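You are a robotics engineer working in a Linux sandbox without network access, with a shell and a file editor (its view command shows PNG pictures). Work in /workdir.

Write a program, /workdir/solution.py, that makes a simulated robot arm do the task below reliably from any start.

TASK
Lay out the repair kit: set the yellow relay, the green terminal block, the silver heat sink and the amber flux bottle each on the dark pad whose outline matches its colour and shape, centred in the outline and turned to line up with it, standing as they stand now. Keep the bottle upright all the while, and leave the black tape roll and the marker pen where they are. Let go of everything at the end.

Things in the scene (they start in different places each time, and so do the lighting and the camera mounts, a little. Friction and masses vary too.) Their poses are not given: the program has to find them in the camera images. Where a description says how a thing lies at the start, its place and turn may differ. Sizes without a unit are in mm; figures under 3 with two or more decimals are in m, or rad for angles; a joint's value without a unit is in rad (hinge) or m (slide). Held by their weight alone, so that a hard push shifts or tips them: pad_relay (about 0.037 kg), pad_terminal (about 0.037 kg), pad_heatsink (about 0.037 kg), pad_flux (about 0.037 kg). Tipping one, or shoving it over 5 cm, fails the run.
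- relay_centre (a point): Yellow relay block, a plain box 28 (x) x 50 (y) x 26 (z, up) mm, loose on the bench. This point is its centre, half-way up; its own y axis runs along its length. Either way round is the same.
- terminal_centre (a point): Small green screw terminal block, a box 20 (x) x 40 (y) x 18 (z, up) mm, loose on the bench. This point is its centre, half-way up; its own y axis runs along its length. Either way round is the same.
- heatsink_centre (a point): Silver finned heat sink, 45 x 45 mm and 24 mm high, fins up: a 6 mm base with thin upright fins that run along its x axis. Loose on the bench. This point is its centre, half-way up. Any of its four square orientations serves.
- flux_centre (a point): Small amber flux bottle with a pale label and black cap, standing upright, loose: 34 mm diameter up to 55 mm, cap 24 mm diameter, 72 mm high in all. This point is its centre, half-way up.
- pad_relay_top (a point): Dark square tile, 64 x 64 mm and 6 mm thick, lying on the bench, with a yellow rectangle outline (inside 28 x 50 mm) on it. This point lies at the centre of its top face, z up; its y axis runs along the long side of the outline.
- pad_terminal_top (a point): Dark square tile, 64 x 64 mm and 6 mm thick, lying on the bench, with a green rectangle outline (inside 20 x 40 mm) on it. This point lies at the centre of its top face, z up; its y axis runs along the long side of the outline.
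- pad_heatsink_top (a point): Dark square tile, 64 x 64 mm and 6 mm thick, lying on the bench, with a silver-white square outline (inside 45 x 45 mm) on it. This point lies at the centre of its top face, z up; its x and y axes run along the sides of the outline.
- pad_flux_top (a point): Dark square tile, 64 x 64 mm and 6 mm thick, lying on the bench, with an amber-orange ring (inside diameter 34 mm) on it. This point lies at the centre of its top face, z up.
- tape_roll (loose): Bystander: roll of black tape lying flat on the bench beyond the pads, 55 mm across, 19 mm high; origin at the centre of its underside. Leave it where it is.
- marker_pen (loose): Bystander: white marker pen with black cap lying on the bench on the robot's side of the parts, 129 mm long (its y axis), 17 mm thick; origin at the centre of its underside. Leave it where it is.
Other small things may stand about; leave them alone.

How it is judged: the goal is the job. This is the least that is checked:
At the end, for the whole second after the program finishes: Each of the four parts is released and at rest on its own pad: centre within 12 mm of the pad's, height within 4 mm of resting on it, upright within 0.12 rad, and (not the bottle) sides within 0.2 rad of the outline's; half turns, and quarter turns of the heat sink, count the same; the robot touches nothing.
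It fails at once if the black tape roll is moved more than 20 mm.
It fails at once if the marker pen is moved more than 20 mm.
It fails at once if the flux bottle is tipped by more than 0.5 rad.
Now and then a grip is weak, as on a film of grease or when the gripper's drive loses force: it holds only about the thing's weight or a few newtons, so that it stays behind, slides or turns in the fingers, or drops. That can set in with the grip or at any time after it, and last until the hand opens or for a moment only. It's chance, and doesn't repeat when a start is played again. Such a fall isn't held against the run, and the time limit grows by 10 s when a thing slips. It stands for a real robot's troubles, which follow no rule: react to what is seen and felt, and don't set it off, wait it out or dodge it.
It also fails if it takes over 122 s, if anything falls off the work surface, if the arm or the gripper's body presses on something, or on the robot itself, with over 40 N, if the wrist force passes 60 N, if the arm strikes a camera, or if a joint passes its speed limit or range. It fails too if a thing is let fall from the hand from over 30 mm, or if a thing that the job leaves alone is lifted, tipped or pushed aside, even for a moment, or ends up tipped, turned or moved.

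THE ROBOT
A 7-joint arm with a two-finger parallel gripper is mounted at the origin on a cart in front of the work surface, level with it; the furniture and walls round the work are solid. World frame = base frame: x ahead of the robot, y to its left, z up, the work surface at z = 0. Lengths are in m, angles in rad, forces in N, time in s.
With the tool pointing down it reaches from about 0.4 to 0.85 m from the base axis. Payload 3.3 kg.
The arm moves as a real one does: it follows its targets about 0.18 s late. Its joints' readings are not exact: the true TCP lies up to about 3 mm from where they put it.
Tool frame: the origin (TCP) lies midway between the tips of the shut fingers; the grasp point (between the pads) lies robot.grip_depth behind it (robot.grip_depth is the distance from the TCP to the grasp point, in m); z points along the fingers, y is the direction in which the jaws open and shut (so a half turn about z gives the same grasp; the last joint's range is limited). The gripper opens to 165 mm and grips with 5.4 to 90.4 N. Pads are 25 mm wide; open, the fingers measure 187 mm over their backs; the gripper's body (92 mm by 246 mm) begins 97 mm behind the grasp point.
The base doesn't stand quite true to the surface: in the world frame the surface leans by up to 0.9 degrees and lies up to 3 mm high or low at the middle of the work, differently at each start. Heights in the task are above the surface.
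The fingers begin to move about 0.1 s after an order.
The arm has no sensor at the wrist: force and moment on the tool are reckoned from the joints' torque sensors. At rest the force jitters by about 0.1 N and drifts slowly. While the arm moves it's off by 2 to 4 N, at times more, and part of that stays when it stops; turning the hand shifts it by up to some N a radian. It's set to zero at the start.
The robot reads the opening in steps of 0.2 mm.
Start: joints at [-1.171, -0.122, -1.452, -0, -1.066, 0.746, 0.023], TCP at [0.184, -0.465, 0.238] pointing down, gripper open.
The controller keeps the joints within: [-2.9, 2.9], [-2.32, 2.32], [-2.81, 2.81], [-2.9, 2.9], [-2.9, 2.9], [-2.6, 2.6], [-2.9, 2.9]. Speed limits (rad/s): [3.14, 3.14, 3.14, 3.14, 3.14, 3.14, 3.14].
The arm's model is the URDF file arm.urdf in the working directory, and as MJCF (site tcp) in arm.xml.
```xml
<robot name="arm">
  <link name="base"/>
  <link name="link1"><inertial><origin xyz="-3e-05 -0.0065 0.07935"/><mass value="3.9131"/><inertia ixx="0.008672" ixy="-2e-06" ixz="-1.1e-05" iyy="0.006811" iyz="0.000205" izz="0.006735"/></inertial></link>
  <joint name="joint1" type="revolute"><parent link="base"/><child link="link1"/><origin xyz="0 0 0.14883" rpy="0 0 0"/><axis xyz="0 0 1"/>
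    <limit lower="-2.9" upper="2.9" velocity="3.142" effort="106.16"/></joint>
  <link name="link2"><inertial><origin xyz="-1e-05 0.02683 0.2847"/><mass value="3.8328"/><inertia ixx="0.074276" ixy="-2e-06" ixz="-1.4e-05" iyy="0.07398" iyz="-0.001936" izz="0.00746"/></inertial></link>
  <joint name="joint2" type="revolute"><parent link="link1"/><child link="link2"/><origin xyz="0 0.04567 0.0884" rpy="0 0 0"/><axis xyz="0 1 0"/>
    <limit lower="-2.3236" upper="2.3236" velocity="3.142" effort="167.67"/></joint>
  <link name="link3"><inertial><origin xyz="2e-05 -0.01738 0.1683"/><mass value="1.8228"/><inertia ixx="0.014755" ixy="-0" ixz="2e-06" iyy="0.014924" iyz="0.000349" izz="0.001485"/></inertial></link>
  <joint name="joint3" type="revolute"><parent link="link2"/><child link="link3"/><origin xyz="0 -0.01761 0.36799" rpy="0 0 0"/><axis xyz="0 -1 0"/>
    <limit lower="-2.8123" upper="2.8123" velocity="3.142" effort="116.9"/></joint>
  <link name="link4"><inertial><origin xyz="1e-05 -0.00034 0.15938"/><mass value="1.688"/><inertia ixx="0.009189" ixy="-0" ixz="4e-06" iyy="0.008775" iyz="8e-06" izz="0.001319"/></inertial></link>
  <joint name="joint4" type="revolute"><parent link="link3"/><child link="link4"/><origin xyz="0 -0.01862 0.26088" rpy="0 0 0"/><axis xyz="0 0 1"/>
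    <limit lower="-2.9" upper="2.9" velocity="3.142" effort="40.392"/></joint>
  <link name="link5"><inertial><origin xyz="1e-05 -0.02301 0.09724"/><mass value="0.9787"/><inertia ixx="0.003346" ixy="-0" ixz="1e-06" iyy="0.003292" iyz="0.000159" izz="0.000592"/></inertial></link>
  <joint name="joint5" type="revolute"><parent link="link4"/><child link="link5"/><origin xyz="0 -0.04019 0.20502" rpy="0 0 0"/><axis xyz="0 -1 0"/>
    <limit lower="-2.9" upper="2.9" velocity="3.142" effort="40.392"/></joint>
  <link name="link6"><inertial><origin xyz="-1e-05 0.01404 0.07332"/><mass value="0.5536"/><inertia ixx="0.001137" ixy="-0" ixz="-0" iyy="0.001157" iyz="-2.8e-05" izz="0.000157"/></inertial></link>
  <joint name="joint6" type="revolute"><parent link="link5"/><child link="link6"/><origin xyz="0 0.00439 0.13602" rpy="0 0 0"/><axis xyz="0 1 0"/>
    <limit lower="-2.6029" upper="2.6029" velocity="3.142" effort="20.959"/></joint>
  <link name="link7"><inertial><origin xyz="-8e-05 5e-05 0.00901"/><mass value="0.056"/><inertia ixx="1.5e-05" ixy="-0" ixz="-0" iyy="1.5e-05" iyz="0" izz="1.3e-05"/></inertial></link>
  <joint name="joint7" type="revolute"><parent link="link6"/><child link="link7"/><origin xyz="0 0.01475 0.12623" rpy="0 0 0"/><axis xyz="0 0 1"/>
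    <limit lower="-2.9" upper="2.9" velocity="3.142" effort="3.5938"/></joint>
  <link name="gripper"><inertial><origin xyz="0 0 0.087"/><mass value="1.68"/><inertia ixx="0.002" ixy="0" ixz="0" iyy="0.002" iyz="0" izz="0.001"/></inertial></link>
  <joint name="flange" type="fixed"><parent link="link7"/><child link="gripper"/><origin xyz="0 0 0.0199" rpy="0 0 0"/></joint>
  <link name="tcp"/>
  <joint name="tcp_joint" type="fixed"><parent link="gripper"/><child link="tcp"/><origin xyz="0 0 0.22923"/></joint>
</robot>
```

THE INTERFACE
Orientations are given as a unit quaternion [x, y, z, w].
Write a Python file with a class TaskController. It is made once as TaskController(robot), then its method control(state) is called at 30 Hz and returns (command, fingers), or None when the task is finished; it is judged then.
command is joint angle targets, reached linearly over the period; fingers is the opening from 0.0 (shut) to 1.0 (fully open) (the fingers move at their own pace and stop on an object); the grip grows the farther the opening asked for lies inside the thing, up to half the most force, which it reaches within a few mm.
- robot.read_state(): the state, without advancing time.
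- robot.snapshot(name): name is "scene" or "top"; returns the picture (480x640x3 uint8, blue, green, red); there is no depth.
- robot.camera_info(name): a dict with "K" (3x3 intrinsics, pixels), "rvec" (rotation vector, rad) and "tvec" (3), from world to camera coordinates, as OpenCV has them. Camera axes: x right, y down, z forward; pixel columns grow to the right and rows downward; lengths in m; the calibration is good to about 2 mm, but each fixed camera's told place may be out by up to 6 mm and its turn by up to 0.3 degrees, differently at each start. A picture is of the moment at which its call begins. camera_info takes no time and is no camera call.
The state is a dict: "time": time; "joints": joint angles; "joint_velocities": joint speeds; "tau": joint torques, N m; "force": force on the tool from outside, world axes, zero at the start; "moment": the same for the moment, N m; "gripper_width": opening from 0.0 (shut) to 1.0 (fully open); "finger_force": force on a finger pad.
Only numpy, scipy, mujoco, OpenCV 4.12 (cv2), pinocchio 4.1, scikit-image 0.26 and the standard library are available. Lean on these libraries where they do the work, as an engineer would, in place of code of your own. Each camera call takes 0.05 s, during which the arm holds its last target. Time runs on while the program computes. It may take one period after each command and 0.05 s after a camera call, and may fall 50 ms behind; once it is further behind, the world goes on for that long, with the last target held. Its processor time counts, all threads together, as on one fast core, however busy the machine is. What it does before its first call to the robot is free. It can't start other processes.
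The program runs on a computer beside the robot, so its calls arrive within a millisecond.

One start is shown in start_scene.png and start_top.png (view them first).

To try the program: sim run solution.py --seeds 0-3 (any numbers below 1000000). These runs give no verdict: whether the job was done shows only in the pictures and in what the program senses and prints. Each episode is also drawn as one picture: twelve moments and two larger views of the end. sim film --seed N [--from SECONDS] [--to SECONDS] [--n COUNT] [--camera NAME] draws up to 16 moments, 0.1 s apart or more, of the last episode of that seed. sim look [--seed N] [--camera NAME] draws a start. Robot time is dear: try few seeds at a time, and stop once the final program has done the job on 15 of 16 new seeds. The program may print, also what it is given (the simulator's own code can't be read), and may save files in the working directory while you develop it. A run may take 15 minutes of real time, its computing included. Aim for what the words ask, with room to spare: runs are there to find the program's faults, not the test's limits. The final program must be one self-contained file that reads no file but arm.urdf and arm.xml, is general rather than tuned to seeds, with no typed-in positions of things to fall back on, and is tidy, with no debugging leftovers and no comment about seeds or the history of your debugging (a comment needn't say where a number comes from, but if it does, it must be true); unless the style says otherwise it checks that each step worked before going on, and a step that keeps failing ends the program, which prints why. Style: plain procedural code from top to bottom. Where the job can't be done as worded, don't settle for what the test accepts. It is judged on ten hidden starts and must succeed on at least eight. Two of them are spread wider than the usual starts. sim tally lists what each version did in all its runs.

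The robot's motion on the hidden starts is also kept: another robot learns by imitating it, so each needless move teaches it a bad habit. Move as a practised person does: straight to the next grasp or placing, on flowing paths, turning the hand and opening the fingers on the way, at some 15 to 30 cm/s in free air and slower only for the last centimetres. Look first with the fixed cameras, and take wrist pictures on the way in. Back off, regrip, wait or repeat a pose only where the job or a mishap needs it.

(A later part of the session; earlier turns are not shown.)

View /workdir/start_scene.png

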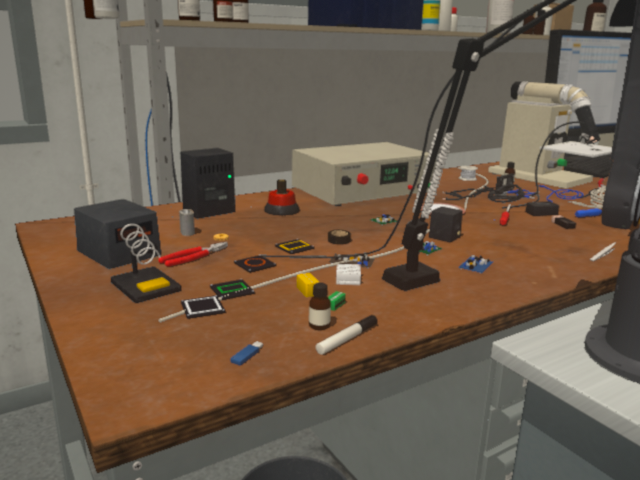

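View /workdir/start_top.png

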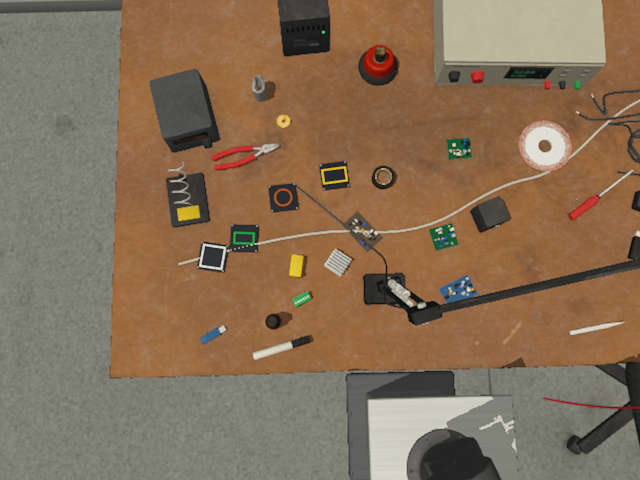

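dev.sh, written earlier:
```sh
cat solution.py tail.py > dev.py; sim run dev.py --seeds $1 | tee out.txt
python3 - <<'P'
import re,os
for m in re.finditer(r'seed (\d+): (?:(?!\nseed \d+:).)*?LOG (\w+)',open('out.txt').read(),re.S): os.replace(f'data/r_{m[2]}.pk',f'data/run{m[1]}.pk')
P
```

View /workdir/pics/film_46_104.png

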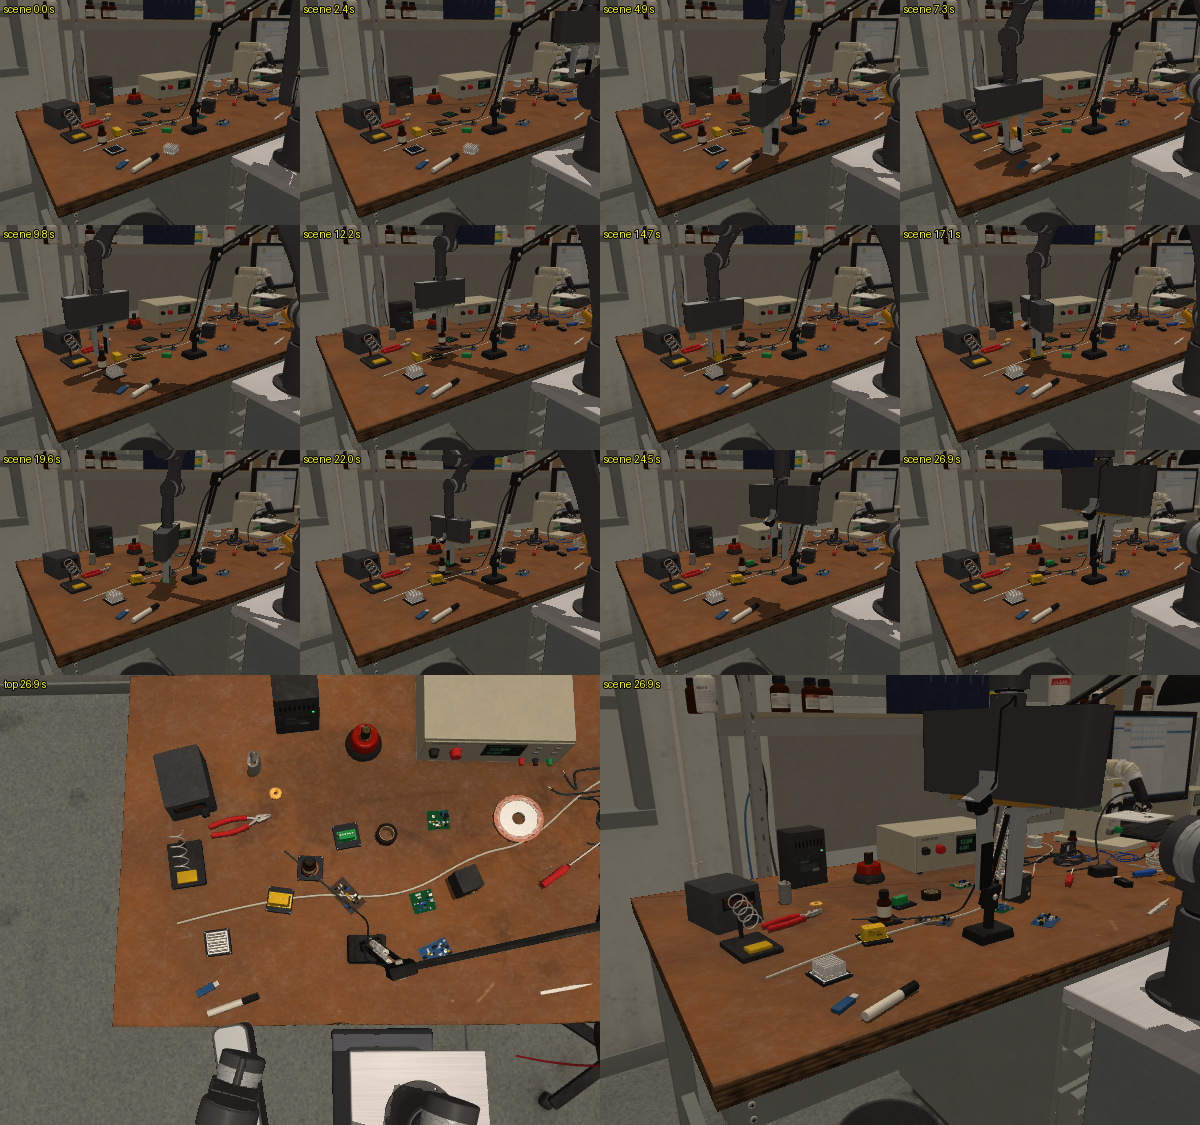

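```bash
cd /workdir && cat dev.sh lg.py && bash dev.sh 104-104 && python lg.py 104 6.6 8.4
```

```text
cat solution.py tail.py > dev.py; sim run dev.py --seeds $1 | tee out.txt
python3 - <<'P'
import re,os
for m in re.finditer(r'seed (\d+): (?:(?!\nseed \d+:).)*?LOG (\w+)',open('out.txt').read(),re.S): os.replace(f'data/r_{m[2]}.pk',f'data/run{m[1]}.pk')
P
import pickle,sys,numpy as np
from solution import *
log,pics,w=pickle.load(open(f'data/run{sys.argv[1]}.pk','rb'))
a,b=float(sys.argv[2]),float(sys.argv[3])
for st,c,n,h in log:
    if c and a<st['time']<b:
        p=tcp_frame(st['joints'])[0]
        print('%.2f %-9s cmd %6.1f %6.1f %5.1f  err %5.1f %5.1f %5.1f  F %5.1f %5.1f %5.1f  w %.1f/%.1f ff %.1f'%(st['time'],n[:9],*h[:3]*1e3,*(p-h[:3])*1e3,*st['force'],st['gripper_width']*165,c[1]*165,st['finger_force']))
seed 104: ran (26.52 s, 0.82 s of it while the program computed)
  peaks (forces smoothed over 0.04 s; joint_speed as a share of its limit): {'wrist_N': 8.26, 'joint_speed': 0.57}
  printed:
    relay: on its pad, seen 2.7 mm off centre and 0.01 rad out of line
    terminal: on its pad, seen 2.8 mm off centre and 0.02 rad out of line
    heat sink: on its pad, seen 1.0 mm off centre and 0.00 rad out of line
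    bottle: on its pad, seen 2.5 mm off centre and 0.00 rad out of line
    LOG 2083c0 bench [-0.1 -5.9  3.7] [[40, 42, 60, 26, 43], [120, 106, 134, 124, 76]]
seed 104 drawn, picture: /workdir/pics/film_47_104.png
1 run
6.62 carry     cmd  399.3  468.4  36.7  err -28.5 -40.4   3.0  F  -0.7   1.1   0.2  w 44.3/42.9 ff 45.2
6.66 carry     cmd  402.2  472.3  35.4  err -26.3 -37.4   4.2  F  -0.7   0.7  -1.6  w 44.3/42.9 ff 45.2
6.69 carry     cmd  404.4  475.3  33.8  err -23.3 -33.5   5.6  F  -1.2   2.6  -0.4  w 44.3/42.9 ff 45.2
6.72 carry     cmd  405.9  477.3  31.9  err -19.5 -28.5   7.1  F  -1.9   2.7   1.3  w 44.3/42.9 ff 45.2
6.76 carry     cmd  406.8  478.5  29.9  err -15.6 -23.2   8.6  F  -0.2   3.2  -0.4  w 44.3/42.9 ff 45.2
6.79 carry     cmd  407.3  479.2  27.9  err -12.1 -18.5   9.8  F  -0.1   1.5  -0.0  w 44.3/42.9 ff 45.2
6.83 carry     cmd  407.5  479.4  26.0  err  -8.9 -14.2  10.6  F  -1.1   2.5   0.0  w 44.3/42.9 ff 45.2
6.86 carry     cmd  407.5  479.4  24.4  err  -6.1 -10.5  11.0  F  -1.3   3.6  -0.4  w 44.3/42.9 ff 45.2
6.89 carry     cmd  407.5  479.4  23.0  err  -4.0  -7.6  10.8  F  -0.6   2.8  -0.5  w 44.3/42.9 ff 45.2
6.92 carry     cmd  407.5  479.4  21.9  err  -2.5  -5.5  10.1  F  -0.8   2.1  -0.1  w 44.3/42.9 ff 45.2
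6.96 carry     cmd  407.5  479.4  21.1  err  -1.6  -4.1   9.2  F  -1.1   1.7   0.4  w 44.3/42.9 ff 45.2
6.99 carry     cmd  407.5  479.4  20.5  err  -1.0  -3.1   7.9  F  -0.9   0.1   0.3  w 44.3/42.9 ff 45.2
7.03 carry     cmd  407.5  479.4  20.2  err  -0.7  -2.5   6.6  F  -1.1   0.9  -0.1  w 44.3/42.9 ff 45.2
7.06 carry     cmd  407.5  479.4  19.5  err  -0.5  -2.1   5.8  F  -2.3   0.1  -0.4  w 44.3/42.9 ff 45.2
7.09 carry     cmd  407.5  479.4  19.0  err  -0.3  -1.6   5.4  F  -2.2   0.9  -0.4  w 44.3/42.9 ff 45.2
7.12 carry     cmd  407.5  479.4  18.5  err  -0.0  -1.1   5.2  F  -2.3   0.4  -0.5  w 44.3/42.9 ff 45.2
7.16 carry     cmd  407.5  479.4  18.0  err   0.3  -0.5   5.2  F  -2.1  -0.3  -1.7  w 44.3/42.9 ff 45.2
7.19 carry     cmd  407.5  479.4  17.5  err   0.6   0.0   5.3  F  -2.2  -0.0  -0.7  w 44.3/42.9 ff 45.2
7.22 carry     cmd  407.5  479.4  17.1  err   1.0   0.6   5.3  F  -1.0   0.0  -0.9  w 44.3/42.9 ff 45.2
7.26 carry     cmd  407.5  479.4  16.6  err   1.2   1.0   5.2  F  -0.8   0.6  -0.9  w 44.3/42.9 ff 45.2
7.29 carry     cmd  407.5  479.4  16.1  err   1.4   1.3   5.0  F  -1.3   1.5  -1.1  w 44.3/42.9 ff 45.2
7.33 carry     cmd  407.5  479.4  15.7  err   1.3   1.3   4.8  F  -1.6   1.6  -0.2  w 44.3/42.9 ff 45.2
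7.36 carry     cmd  407.5  479.4  15.2  err   1.1   1.1   4.5  F  -1.1   0.5  -0.2  w 44.3/42.9 ff 45.2
7.39 carry     cmd  407.5  479.4  14.7  err   0.8   0.8   4.3  F  -1.2   0.7  -1.1  w 44.3/42.9 ff 45.2
7.42 carry     cmd  407.5  479.4  14.3  err   0.6   0.5   4.1  F  -2.1   1.7  -1.1  w 44.3/42.9 ff 45.2
7.46 carry     cmd  407.5  479.4  13.8  err   0.2   0.1   3.9  F  -1.9   1.9  -1.3  w 44.3/42.9 ff 45.2
7.49 carry     cmd  407.4  479.2  17.0  err   0.0   0.0   0.0  F  -1.6   1.3   4.6  w 44.3/42.9 ff 45.2
7.53 let_go    cmd  407.4  479.2  17.0  err  -0.0  -0.0  -0.0  F  -1.1   1.9   4.5  w 44.3/61.0 ff 45.2
7.56 let_go    cmd  407.4  479.2  17.0  err   0.0   0.0  -0.1  F  -1.7   0.9   7.4  w 44.3/61.0 ff 45.2
7.59 let_go    cmd  407.4  479.2  17.0  err   0.0   0.0  -0.1  F  -1.6   0.7   7.4  w 44.3/61.0 ff 45.2
7.62 let_go    cmd  407.4  479.2  17.0  err   0.0   0.0  -0.1  F  -2.0   1.0   7.2  w 44.3/61.0 ff 45.2
7.66 let_go    cmd  407.4  479.2  17.0  err   0.1   0.1  -0.3  F  -1.0   1.4  -0.6  w 47.2/61.0 ff 0.0
7.69 reach_for cmd  407.4  479.2  17.1  err   0.2   0.3  -0.6  F  -1.1   1.5  -1.3  w 53.1/61.0 ff 0.0
7.72 reach_for cmd  407.4  479.2  17.2  err   0.2   0.3  -0.6  F  -0.5   1.2   0.1  w 57.1/61.0 ff 0.0
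7.76 reach_for cmd  407.4  479.2  17.6  err   0.2   0.3  -1.1  F  -1.0   1.2  -1.3  w 59.1/61.0 ff 0.0
7.79 reach_for cmd  407.4  479.2  18.4  err   0.1   0.1  -1.9  F  -1.2   1.2  -1.1  w 60.0/61.0 ff 0.0
7.83 reach_for cmd  407.4  479.2  19.6  err  -0.0  -0.0  -3.1  F  -1.4   1.8  -1.6  w 60.6/61.0 ff 0.0
7.86 reach_for cmd  407.4  479.2  21.5  err  -0.2  -0.2  -5.1  F  -1.3   1.8  -1.2  w 60.7/61.0 ff 0.0
7.89 reach_for cmd  407.4  479.2  24.0  err  -0.3  -0.4  -7.5  F  -0.7   2.0  -0.1  w 60.9/61.0 ff 0.0
7.92 reach_for cmd  407.4  479.2  27.0  err  -0.6  -0.6 -10.7  F  -0.4   1.3  -0.4  w 60.9/61.0 ff 0.0
7.96 reach_for cmd  407.5  479.2  30.6  err  -0.9  -0.9 -14.3  F  -0.2   1.3  -1.3  w 60.9/61.0 ff 0.0
7.99 reach_for cmd  407.8  479.2  34.5  err  -1.5  -1.4 -17.7  F   0.1   0.5  -1.4  w 61.0/61.0 ff 0.0
8.03 reach_for cmd  408.6  479.4  38.7  err  -2.7  -2.0 -20.8  F   0.0   0.6  -1.9  w 61.0/61.0 ff 0.0
8.06 reach_for cmd  410.1  479.6  42.9  err  -4.5  -2.6 -23.3  F   0.1   0.1  -1.6  w 61.0/40.0 ff 0.0
8.09 reach_for cmd  412.5  479.9  47.2  err  -7.2  -3.3 -25.1  F  -0.7   1.5  -1.7  w 61.0/40.0 ff 0.0
8.12 reach_for cmd  415.9  480.4  51.3  err -10.5  -3.7 -26.2  F  -1.0   1.3  -3.0  w 61.0/40.0 ff 0.0
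8.16 reach_for cmd  420.4  481.1  55.5  err -14.3  -3.5 -26.8  F   0.1   1.4  -1.6  w 61.0/40.0 ff 0.0
8.19 reach_for cmd  425.9  481.9  59.6  err -18.7  -3.5 -26.9  F  -1.1   1.2  -0.3  w 58.0/40.0 ff 0.0
8.22 reach_for cmd  432.3  482.8  63.6  err -23.5  -3.7 -26.5  F  -2.3   2.0  -1.6  w 52.0/40.0 ff 0.0
8.26 reach_for cmd  439.3  483.9  67.7  err -28.3  -4.1 -25.5  F  -3.1   0.7  -0.3  w 46.1/40.0 ff 0.0
8.29 reach_for cmd  446.6  484.9  71.7  err -32.5  -4.2 -24.5  F  -2.4   1.7  -1.1  w 43.1/40.0 ff 0.0
8.32 reach_for cmd  454.1  486.0  75.5  err -36.1  -4.3 -23.6  F  -2.8   1.3   0.4  w 41.5/40.0 ff 0.0
8.36 reach_for cmd  461.3  487.1  79.1  err -38.9  -4.5 -22.7  F  -2.6   0.8   0.7  w 40.8/40.0 ff 0.0
8.39 reach_for cmd  468.0  488.1  82.1  err -40.8  -5.0 -21.4  F  -2.7   0.2   1.5  w 40.4/40.0 ff 0.0
```

```bash
cd /workdir && sim run solution.py --seeds 108-111
```

```text
seed 108: ran (27.32 s, 0.89 s of it while the program computed)
  peaks (forces smoothed over 0.04 s; joint_speed as a share of its limit): {'wrist_N': 7.88, 'joint_speed': 0.54}
  printed:
    relay: on its pad, seen 1.2 mm off centre and 0.00 rad out of line
    terminal: on its pad, seen 1.5 mm off centre and 0.01 rad out of line
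    heat sink: on its pad, seen 1.2 mm off centre and 0.01 rad out of line
    bottle: on its pad, seen 1.6 mm off centre and 0.00 rad out of line
seed 109: ran (26.85 s, 0.78 s of it while the program computed)
  peaks (forces smoothed over 0.04 s; joint_speed as a share of its limit): {'wrist_N': 14.54, 'joint_speed': 0.52}
  printed:
    relay: on its pad, seen 0.2 mm off centre and 0.00 rad out of line
    terminal: on its pad, seen 1.0 mm off centre and 0.03 rad out of line
    heat sink: on its pad, seen 0.6 mm off centre and 0.04 rad out of line
    bottle: on its pad, seen 2.7 mm off centre and 0.00 rad out of line
seed 110: ran (27.32 s, 0.86 s of it while the program computed)
  peaks (forces smoothed over 0.04 s; joint_speed as a share of its limit): {'wrist_N': 7.34, 'joint_speed': 0.6}
  printed:
    13.4 s, heat sink: no touch felt on the pad
    relay: on its pad, seen 2.2 mm off centre and 0.00 rad out of line
    terminal: on its pad, seen 1.3 mm off centre and 0.02 rad out of line
    heat sink: on its pad, seen 1.1 mm off centre and 0.00 rad out of line
    bottle: on its pad, seen 2.3 mm off centre and 0.00 rad out of line
seed 111: ran (29.42 s, 0.83 s of it while the program computed)
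  peaks (forces smoothed over 0.04 s; joint_speed as a share of its limit): {'wrist_N': 11.0, 'joint_speed': 0.48}
  printed:
    21.6 s, relay: it stayed behind as the hand rose
    relay: on its pad, seen 5.8 mm off centre and 0.07 rad out of line
    terminal: on its pad, seen 3.9 mm off centre and 0.03 rad out of line
    heat sink: on its pad, seen 1.6 mm off centre and 0.00 rad out of line
    bottle: on its pad, seen 0.3 mm off centre and 0.00 rad out of line
seed 108 drawn, picture: /workdir/pics/film_51_108.png
seed 109 drawn, picture: /workdir/pics/film_51_109.png
seed 110 drawn, picture: /workdir/pics/film_51_110.png
seed 111 drawn, picture: /workdir/pics/film_51_111.png
4 run
```

```bash
cd /workdir && sim tally | tail -30; cat ends.py; python - <<'P'
import cv2,glob,numpy as np
ims=[]
for s in range(100,112):
    f=[f for f in glob.glob(f'pics/film_*_{s}.png')]
    f.sort(key=lambda n:int(n.split('_')[1]))
    im=cv2.imread(f[0])
    c=im[675+110:675+360,130:430]
    c=cv2.resize(c,None,fx=1.6,fy=1.6,interpolation=cv2.INTER_CUBIC)
    cv2.putText(c,str(s),(5,20),0,0.7,(0,255,255),2); ims.append(c)
cv2.imwrite('pics/ends_a.png',np.vstack([np.hstack(ims[i:i+3]) for i in (0,3)]))
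cv2.imwrite('pics/ends_b.png',np.vstack([np.hstack(ims[i:i+3]) for i in (6,9)]))
P
```

View /workdir/pics/ends_a.png

View /workdir/pics/ends_b.png

```text
version 1, probe.py: 20 runs, on seeds 0-19; peak wrist force 0 N, highest fall 0 mm, largest shift of a thing to be left alone 0 mm
version 2, explore.py: 1 runs, on seeds 0; peak wrist force 2 N, highest fall 0 mm, largest shift of a thing to be left alone 0 mm
version 3, dev.py: 2 runs, on seeds 0-1; peak wrist force 12 N, highest fall 0 mm, largest shift of a thing to be left alone 0 mm
version 4, dev.py: 6 runs, on seeds 2-7; peak wrist force 15 N, highest fall 0 mm, largest shift of a thing to be left alone 0 mm
version 5, dev.py: 3 runs, on seeds 8-10; peak wrist force 24 N, highest fall 18 mm, largest shift of a thing to be left alone 1 mm
version 6, dev.py: 3 runs, on seeds 10-12; peak wrist force 21 N, highest fall 15 mm, largest shift of a thing to be left alone 0 mm
version 7, dev.py: 2 runs, on seeds 13-14; peak wrist force 13 N, highest fall 0 mm, largest shift of a thing to be left alone 0 mm
version 8, dev.py: 1 runs, on seeds 14; peak wrist force 9 N, highest fall 0 mm, largest shift of a thing to be left alone 0 mm
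version 9, solution.py as it stands: 12 runs, on seeds 100-111; peak wrist force 14 N, highest fall 0 mm, largest shift of a thing to be left alone 0 mm
version 10, dev.py: 1 runs, on seeds 104; peak wrist force 8 N, highest fall 0 mm, largest shift of a thing to be left alone 0 mm
import pickle,sys,numpy as np,cv2
from solution import *
rows=[]
for s in sys.argv[1:]:
    log,pics,w=pickle.load(open(f'data/run{s}.pk','rb'))
    im=[p[1] for p in pics if p[0]=='top'][-1]; cam=w.cameras['top'];row=[]
    for part in w.parts:
        c=project(cam,np.r_[part.pad.pose[:2],.01]); x,y=(c-21).astype(int)
        v=cv2.resize(im[y:y+42,x:x+42],None,fx=6,fy=6,interpolation=cv2.INTER_CUBIC);v2=v.copy()
        for f,col in((faces(w,cam,part,part.pad.pose)[-1],(255,0,255)),(faces(w,cam,part,part.pose)[-1],(255,255,0)),(faces(w,cam,part.pad,part.pad.pose)[0],(0,0,255))):
            cv2.polylines(v2,[np.int32((cv2.convexHull(f.astype(np.float32))-(x,y)+.5)*6*16-8)],True,col,1,cv2.LINE_AA,4)
        row+=[v,v2]
    rows.append(np.hstack(row))
cv2.imwrite('pics/a.png',np.vstack(rows))
```

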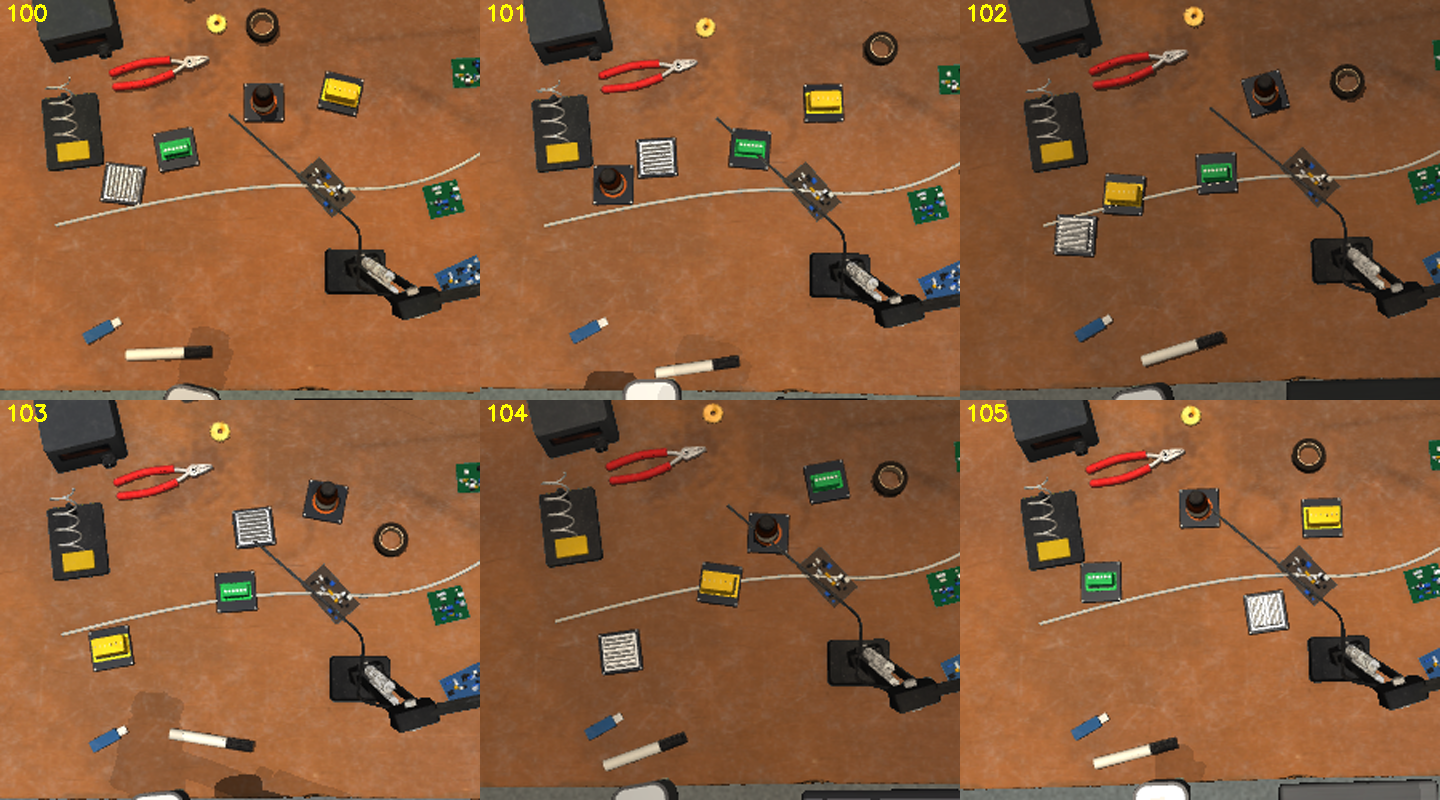

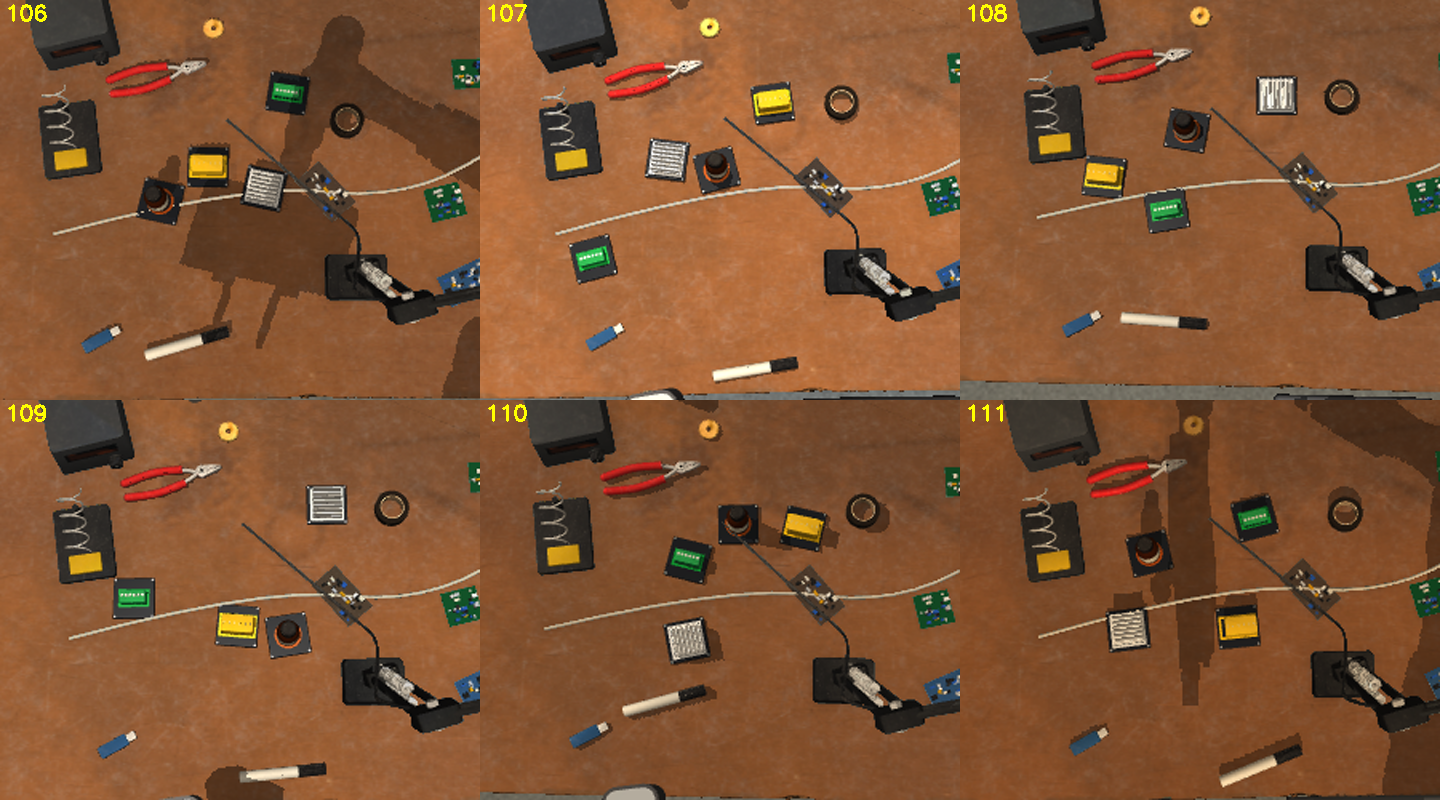

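```bash
cd /workdir && sim film --seed 111 --from 19.5 --to 26 --n 16 --camera scene; sim film --seed 110 --from 12 --to 13.8 --n 16 --camera scene
```

```text
picture: /workdir/pics/part_2_111.png
picture: /workdir/pics/part_3_110.png
```

View /workdir/pics/part_2_111.png

View /workdir/pics/part_3_110.png

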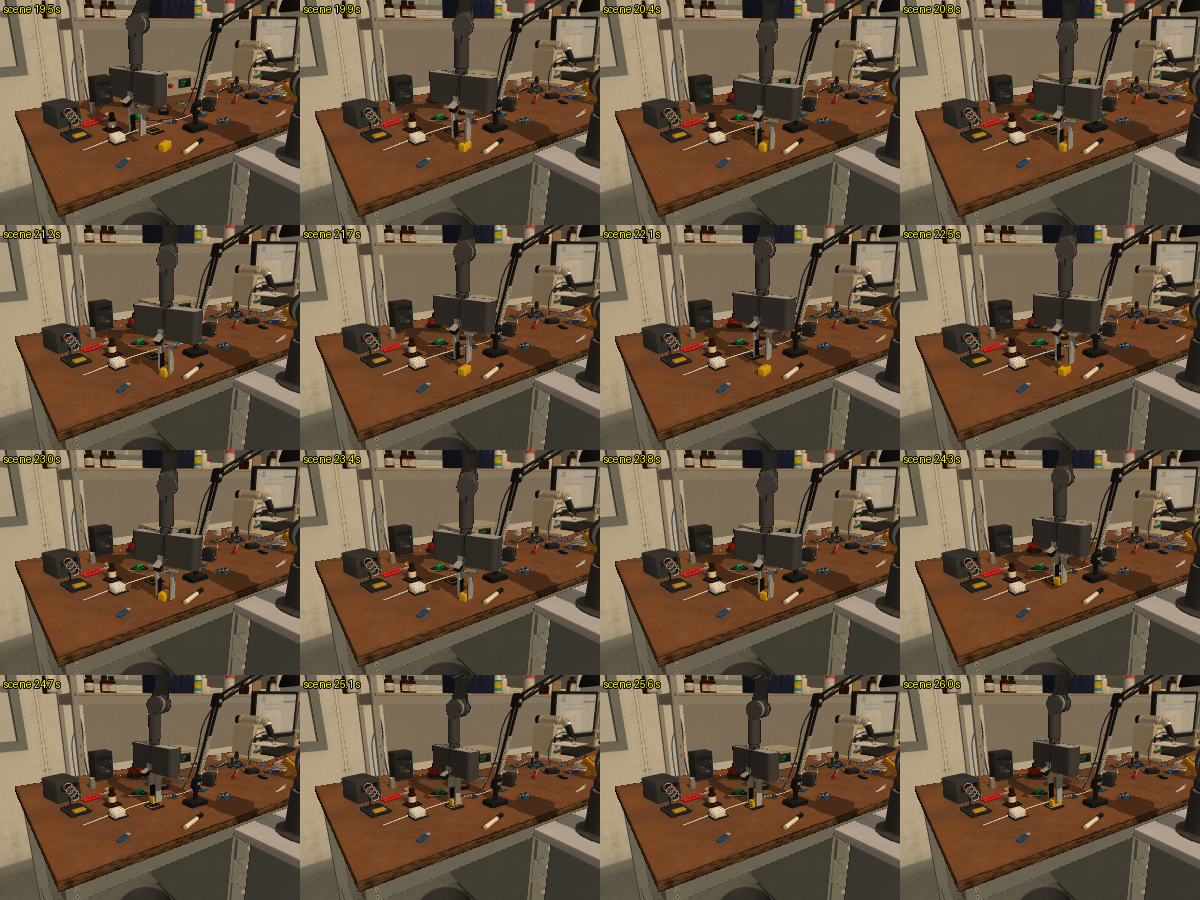

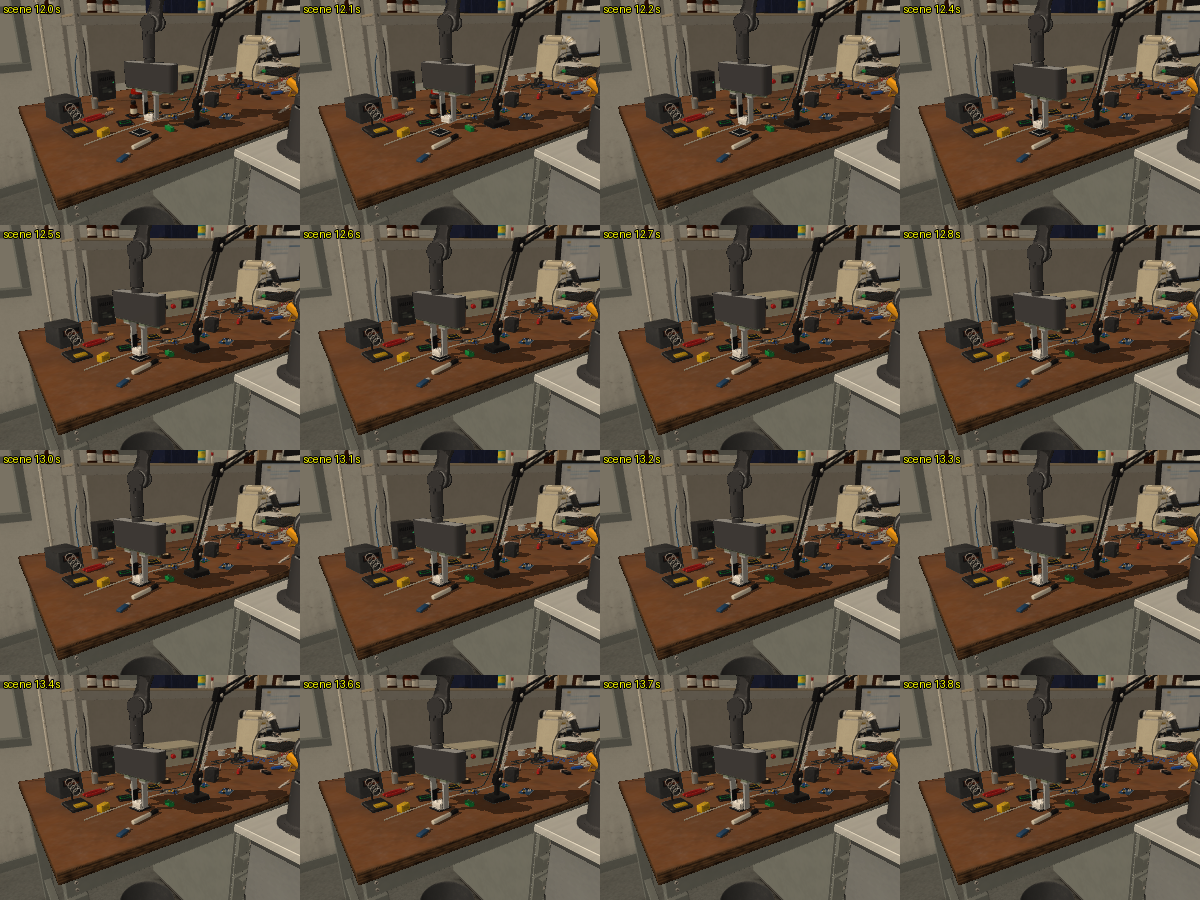

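```bash
cd /workdir && cp pics/film_51_111.png /tmp/orig111.png && bash dev.sh 111-111 && python ends.py 111 && python - <<'P'
import cv2,numpy as np
im=cv2.imread('/tmp/orig111.png')
c=im[675+110+120:675+110+165,130+150:130+195]
c=cv2.resize(c,(252,252),interpolation=cv2.INTER_CUBIC)
a=cv2.imread('pics/a.png')
cv2.imwrite('pics/a.png',np.vstack([np.hstack([c,a[:,:1008]]),np.hstack([c*0,a[:,1008:]])]))
P
```

View /workdir/pics/a.png

```text
seed 111: ran (27.29 s, 0.86 s of it while the program computed)
  peaks (forces smoothed over 0.04 s; joint_speed as a share of its limit): {'wrist_N': 14.21, 'joint_speed': 0.48}
  printed:
    13.7 s, terminal: no touch felt on the pad
    relay: on its pad, seen 3.7 mm off centre and 0.05 rad out of line
    terminal: on its pad, seen 3.2 mm off centre and 0.01 rad out of line
    heat sink: on its pad, seen 1.5 mm off centre and 0.00 rad out of line
    bottle: on its pad, seen 0.3 mm off centre and 0.00 rad out of line
    LOG bc6830 bench [ 1.8 -1.  -5.5] [[77, 39, 38, 46, 46], [122, 127, 78, 89, 99]]
seed 111 drawn, picture: /workdir/pics/film_52_111.png
1 run
```

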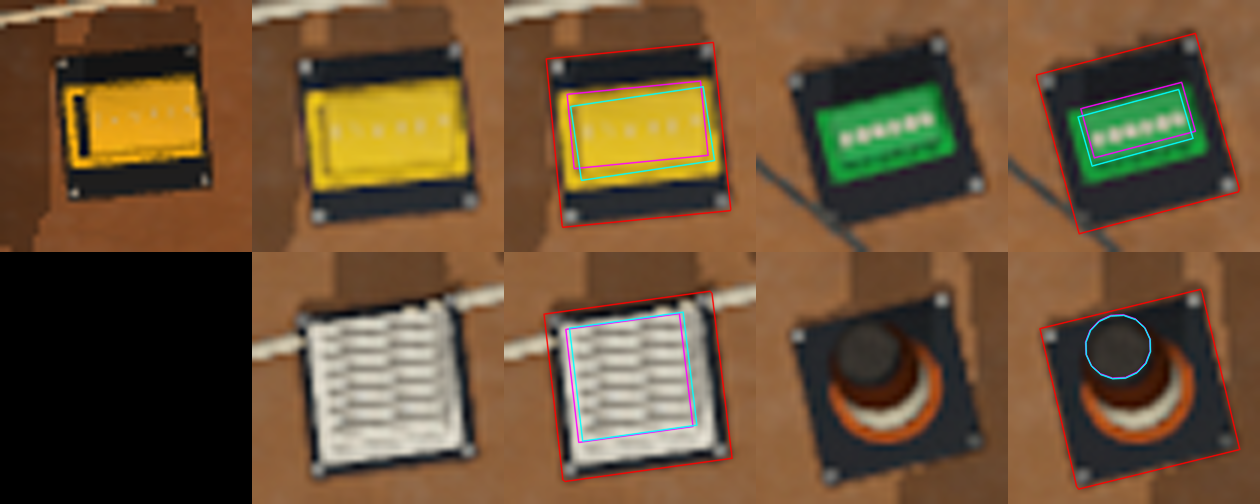

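```bash
cd /workdir && python lg.py 111 12.4 14.1
```

```text
12.43 carry     cmd  619.6  251.0  35.3  err -47.9  24.0   1.5  F  -4.7   0.7   0.2  w 19.8/11.7 ff 2.3
12.46 carry     cmd  625.0  248.5  34.3  err -45.3  22.6   2.5  F  -3.6  -0.7   1.2  w 19.8/11.7 ff 2.3
12.49 carry     cmd  629.2  246.5  32.9  err -41.6  20.6   3.8  F  -3.3   0.3  -0.6  w 19.8/11.7 ff 2.3
12.53 carry     cmd  632.4  245.0  31.3  err -37.0  18.3   5.2  F  -2.0  -3.0   1.9  w 19.8/11.7 ff 2.3
12.56 carry     cmd  634.5  244.1  29.4  err -31.6  16.2   6.7  F  -2.9  -2.4  -0.6  w 19.8/11.7 ff 2.3
12.59 carry     cmd  635.7  243.5  27.4  err -25.6  14.1   8.2  F  -3.8   1.4  -0.1  w 19.8/11.7 ff 2.3
12.62 carry     cmd  636.3  243.2  25.4  err -19.9  11.8   9.4  F  -2.4   1.9   2.1  w 19.8/11.7 ff 2.3
12.66 carry     cmd  636.6  243.1  23.5  err -15.2   9.4  10.2  F  -4.4  -0.8   0.8  w 19.8/11.7 ff 2.3
12.69 carry     cmd  636.6  243.1  21.9  err -11.2   7.3  10.5  F  -3.1  -1.9   2.9  w 19.8/11.7 ff 2.3
12.72 carry     cmd  636.6  243.1  20.6  err  -8.0   5.6  10.3  F  -2.2  -0.3   2.9  w 19.8/11.7 ff 2.3
12.76 carry     cmd  636.6  243.1  19.5  err  -5.6   4.2   9.7  F  -2.3  -2.6  -0.4  w 19.8/11.7 ff 2.3
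12.79 carry     cmd  636.6  243.1  18.8  err  -3.9   3.2   8.7  F  -3.3  -0.8   1.0  w 19.8/11.7 ff 2.3
12.82 carry     cmd  636.6  243.1  18.2  err  -2.7   2.5   7.6  F  -3.5   0.1   0.4  w 19.8/11.7 ff 2.3
12.86 carry     cmd  636.6  243.1  17.5  err  -1.9   2.0   7.1  F  -3.6  -0.4   1.2  w 19.8/11.7 ff 2.3
12.89 carry     cmd  636.6  243.1  16.8  err  -1.2   1.7   6.9  F  -5.3  -0.2   0.4  w 19.8/11.7 ff 2.3
12.93 carry     cmd  636.6  243.1  16.3  err  -0.5   1.5   6.8  F  -3.3  -0.3   0.4  w 19.8/11.7 ff 2.3
12.96 carry     cmd  636.6  243.1  15.8  err   0.0   1.5   6.6  F  -3.4  -0.1   1.9  w 19.8/11.7 ff 2.3
12.99 carry     cmd  636.6  243.1  15.4  err   0.5   1.4   6.2  F  -3.1  -0.1   2.3  w 19.8/11.7 ff 2.3
13.03 carry     cmd  636.6  243.1  14.9  err   0.8   1.4   5.8  F  -3.6   0.9   1.6  w 19.8/11.7 ff 2.3
13.06 carry     cmd  636.6  243.1  14.4  err   0.9   1.3   5.4  F  -3.4   1.6   1.3  w 19.8/11.7 ff 2.3
13.09 carry     cmd  636.6  243.1  14.0  err   0.9   1.2   5.0  F  -2.8   0.9   1.2  w 19.8/11.7 ff 2.3
13.12 carry     cmd  636.6  243.1  13.5  err   0.7   1.0   4.7  F  -3.4   0.9   0.8  w 19.8/11.7 ff 2.3
13.16 carry     cmd  636.6  243.1  13.0  err   0.4   0.8   4.4  F  -3.8   1.0   0.4  w 19.8/11.7 ff 2.3
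13.19 carry     cmd  636.6  243.1  12.6  err  -0.0   0.5   4.1  F  -2.8  -0.2   0.3  w 19.8/11.7 ff 2.3
13.22 carry     cmd  636.6  243.1  12.1  err  -0.3   0.3   3.9  F  -2.7   1.4   0.6  w 19.8/11.7 ff 2.3
13.26 carry     cmd  636.6  243.1  11.6  err  -0.4   0.2   3.8  F  -1.9   2.1   1.1  w 20.0/11.7 ff 2.3
13.29 carry     cmd  636.6  243.1  11.2  err  -0.3   0.2   3.6  F  -2.2   1.2   1.7  w 20.0/11.7 ff 2.3
13.32 carry     cmd  636.6  243.1  10.7  err  -0.3   0.1   3.5  F  -2.3   0.7   0.0  w 20.0/11.7 ff 2.3
13.36 carry     cmd  636.6  243.1  10.2  err  -0.4   0.1   3.4  F  -3.7   0.9   0.3  w 20.0/11.7 ff 2.3
13.39 carry     cmd  636.6  243.1   9.8  err  -0.4   0.0   3.4  F  -3.6   0.2   0.3  w 20.0/11.7 ff 2.3
13.43 carry     cmd  636.6  243.1   9.3  err  -0.4  -0.1   3.3  F  -3.5  -1.0   0.6  w 20.0/11.7 ff 2.3
13.46 carry     cmd  636.6  243.1   8.8  err  -0.4  -0.1   3.2  F  -3.5  -0.1   0.5  w 20.0/11.7 ff 2.3
13.49 carry     cmd  636.6  243.1   8.4  err  -0.5  -0.1   3.2  F  -3.0   0.1   0.4  w 20.0/11.7 ff 2.3
13.53 carry     cmd  636.6  243.1   7.9  err  -0.5  -0.2   3.1  F  -3.2   0.0   0.6  w 20.0/11.7 ff 2.3
13.56 carry     cmd  636.6  243.1   7.4  err  -0.5  -0.2   3.0  F  -3.1   0.4   1.2  w 20.0/11.7 ff 2.3
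13.59 carry     cmd  636.6  243.1   7.0  err  -0.4  -0.2   3.0  F  -2.9  -0.0   1.5  w 20.0/11.7 ff 2.3
13.62 carry     cmd  636.6  243.1   6.5  err  -0.4  -0.2   3.0  F  -2.3   0.4   2.1  w 20.0/11.7 ff 2.3
13.66 carry     cmd  636.6  243.1   6.0  err  -0.4  -0.2   2.9  F  -1.6   0.5   2.0  w 20.0/11.7 ff 2.3
13.69 carry     cmd  636.3  242.9   8.6  err   0.0   0.0   0.0  F  -3.1  -0.0   9.4  w 20.0/11.7 ff 6.6
13.72 let_go    cmd  636.3  242.9   8.6  err   0.5   0.2   0.0  F  -1.8   0.9   7.3  w 20.0/36.0 ff 4.7
13.76 let_go    cmd  636.3  242.9   8.6  err   0.9   0.3   0.0  F  -2.3   0.6   6.1  w 20.0/36.0 ff 3.1
13.79 let_go    cmd  636.3  242.9   8.6  err   1.0   0.4   0.1  F  -2.5   0.6   6.0  w 20.0/36.0 ff 2.8
13.82 let_go    cmd  636.3  242.9   8.6  err   1.0   0.4   0.0  F  -2.5   0.8   6.8  w 20.0/36.0 ff 3.3
13.86 let_go    cmd  636.3  242.9   8.6  err   1.5   0.6   0.1  F  -3.0   0.6   7.6  w 22.8/36.0 ff 3.7
13.89 reach_for cmd  636.3  242.9   8.6  err   3.3   1.2   0.2  F   1.2   2.1   8.8  w 28.6/36.0 ff 3.3
13.93 reach_for cmd  636.3  242.9   8.8  err   3.8   1.4   0.0  F  -0.8   0.9   9.5  w 32.3/36.0 ff 3.8
13.96 reach_for cmd  636.3  242.9   9.1  err   3.7   1.4  -0.3  F  -1.5   0.8  10.4  w 34.1/36.0 ff 4.5
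13.99 reach_for cmd  636.3  242.9   9.9  err   3.8   1.4  -1.1  F  -0.6   0.9   9.9  w 35.1/36.0 ff 4.3
14.03 reach_for cmd  636.3  242.9  11.2  err   3.8   1.4  -2.4  F   0.1   1.0   9.7  w 35.5/36.0 ff 4.2
14.06 reach_for cmd  636.3  242.9  13.0  err   3.8   1.4  -4.2  F  -0.8   1.2   9.9  w 35.8/36.0 ff 4.3
14.09 reach_for cmd  636.3  242.9  15.5  err   3.8   1.4  -6.7  F  -0.6   1.4   9.6  w 35.8/36.0 ff 4.3
```

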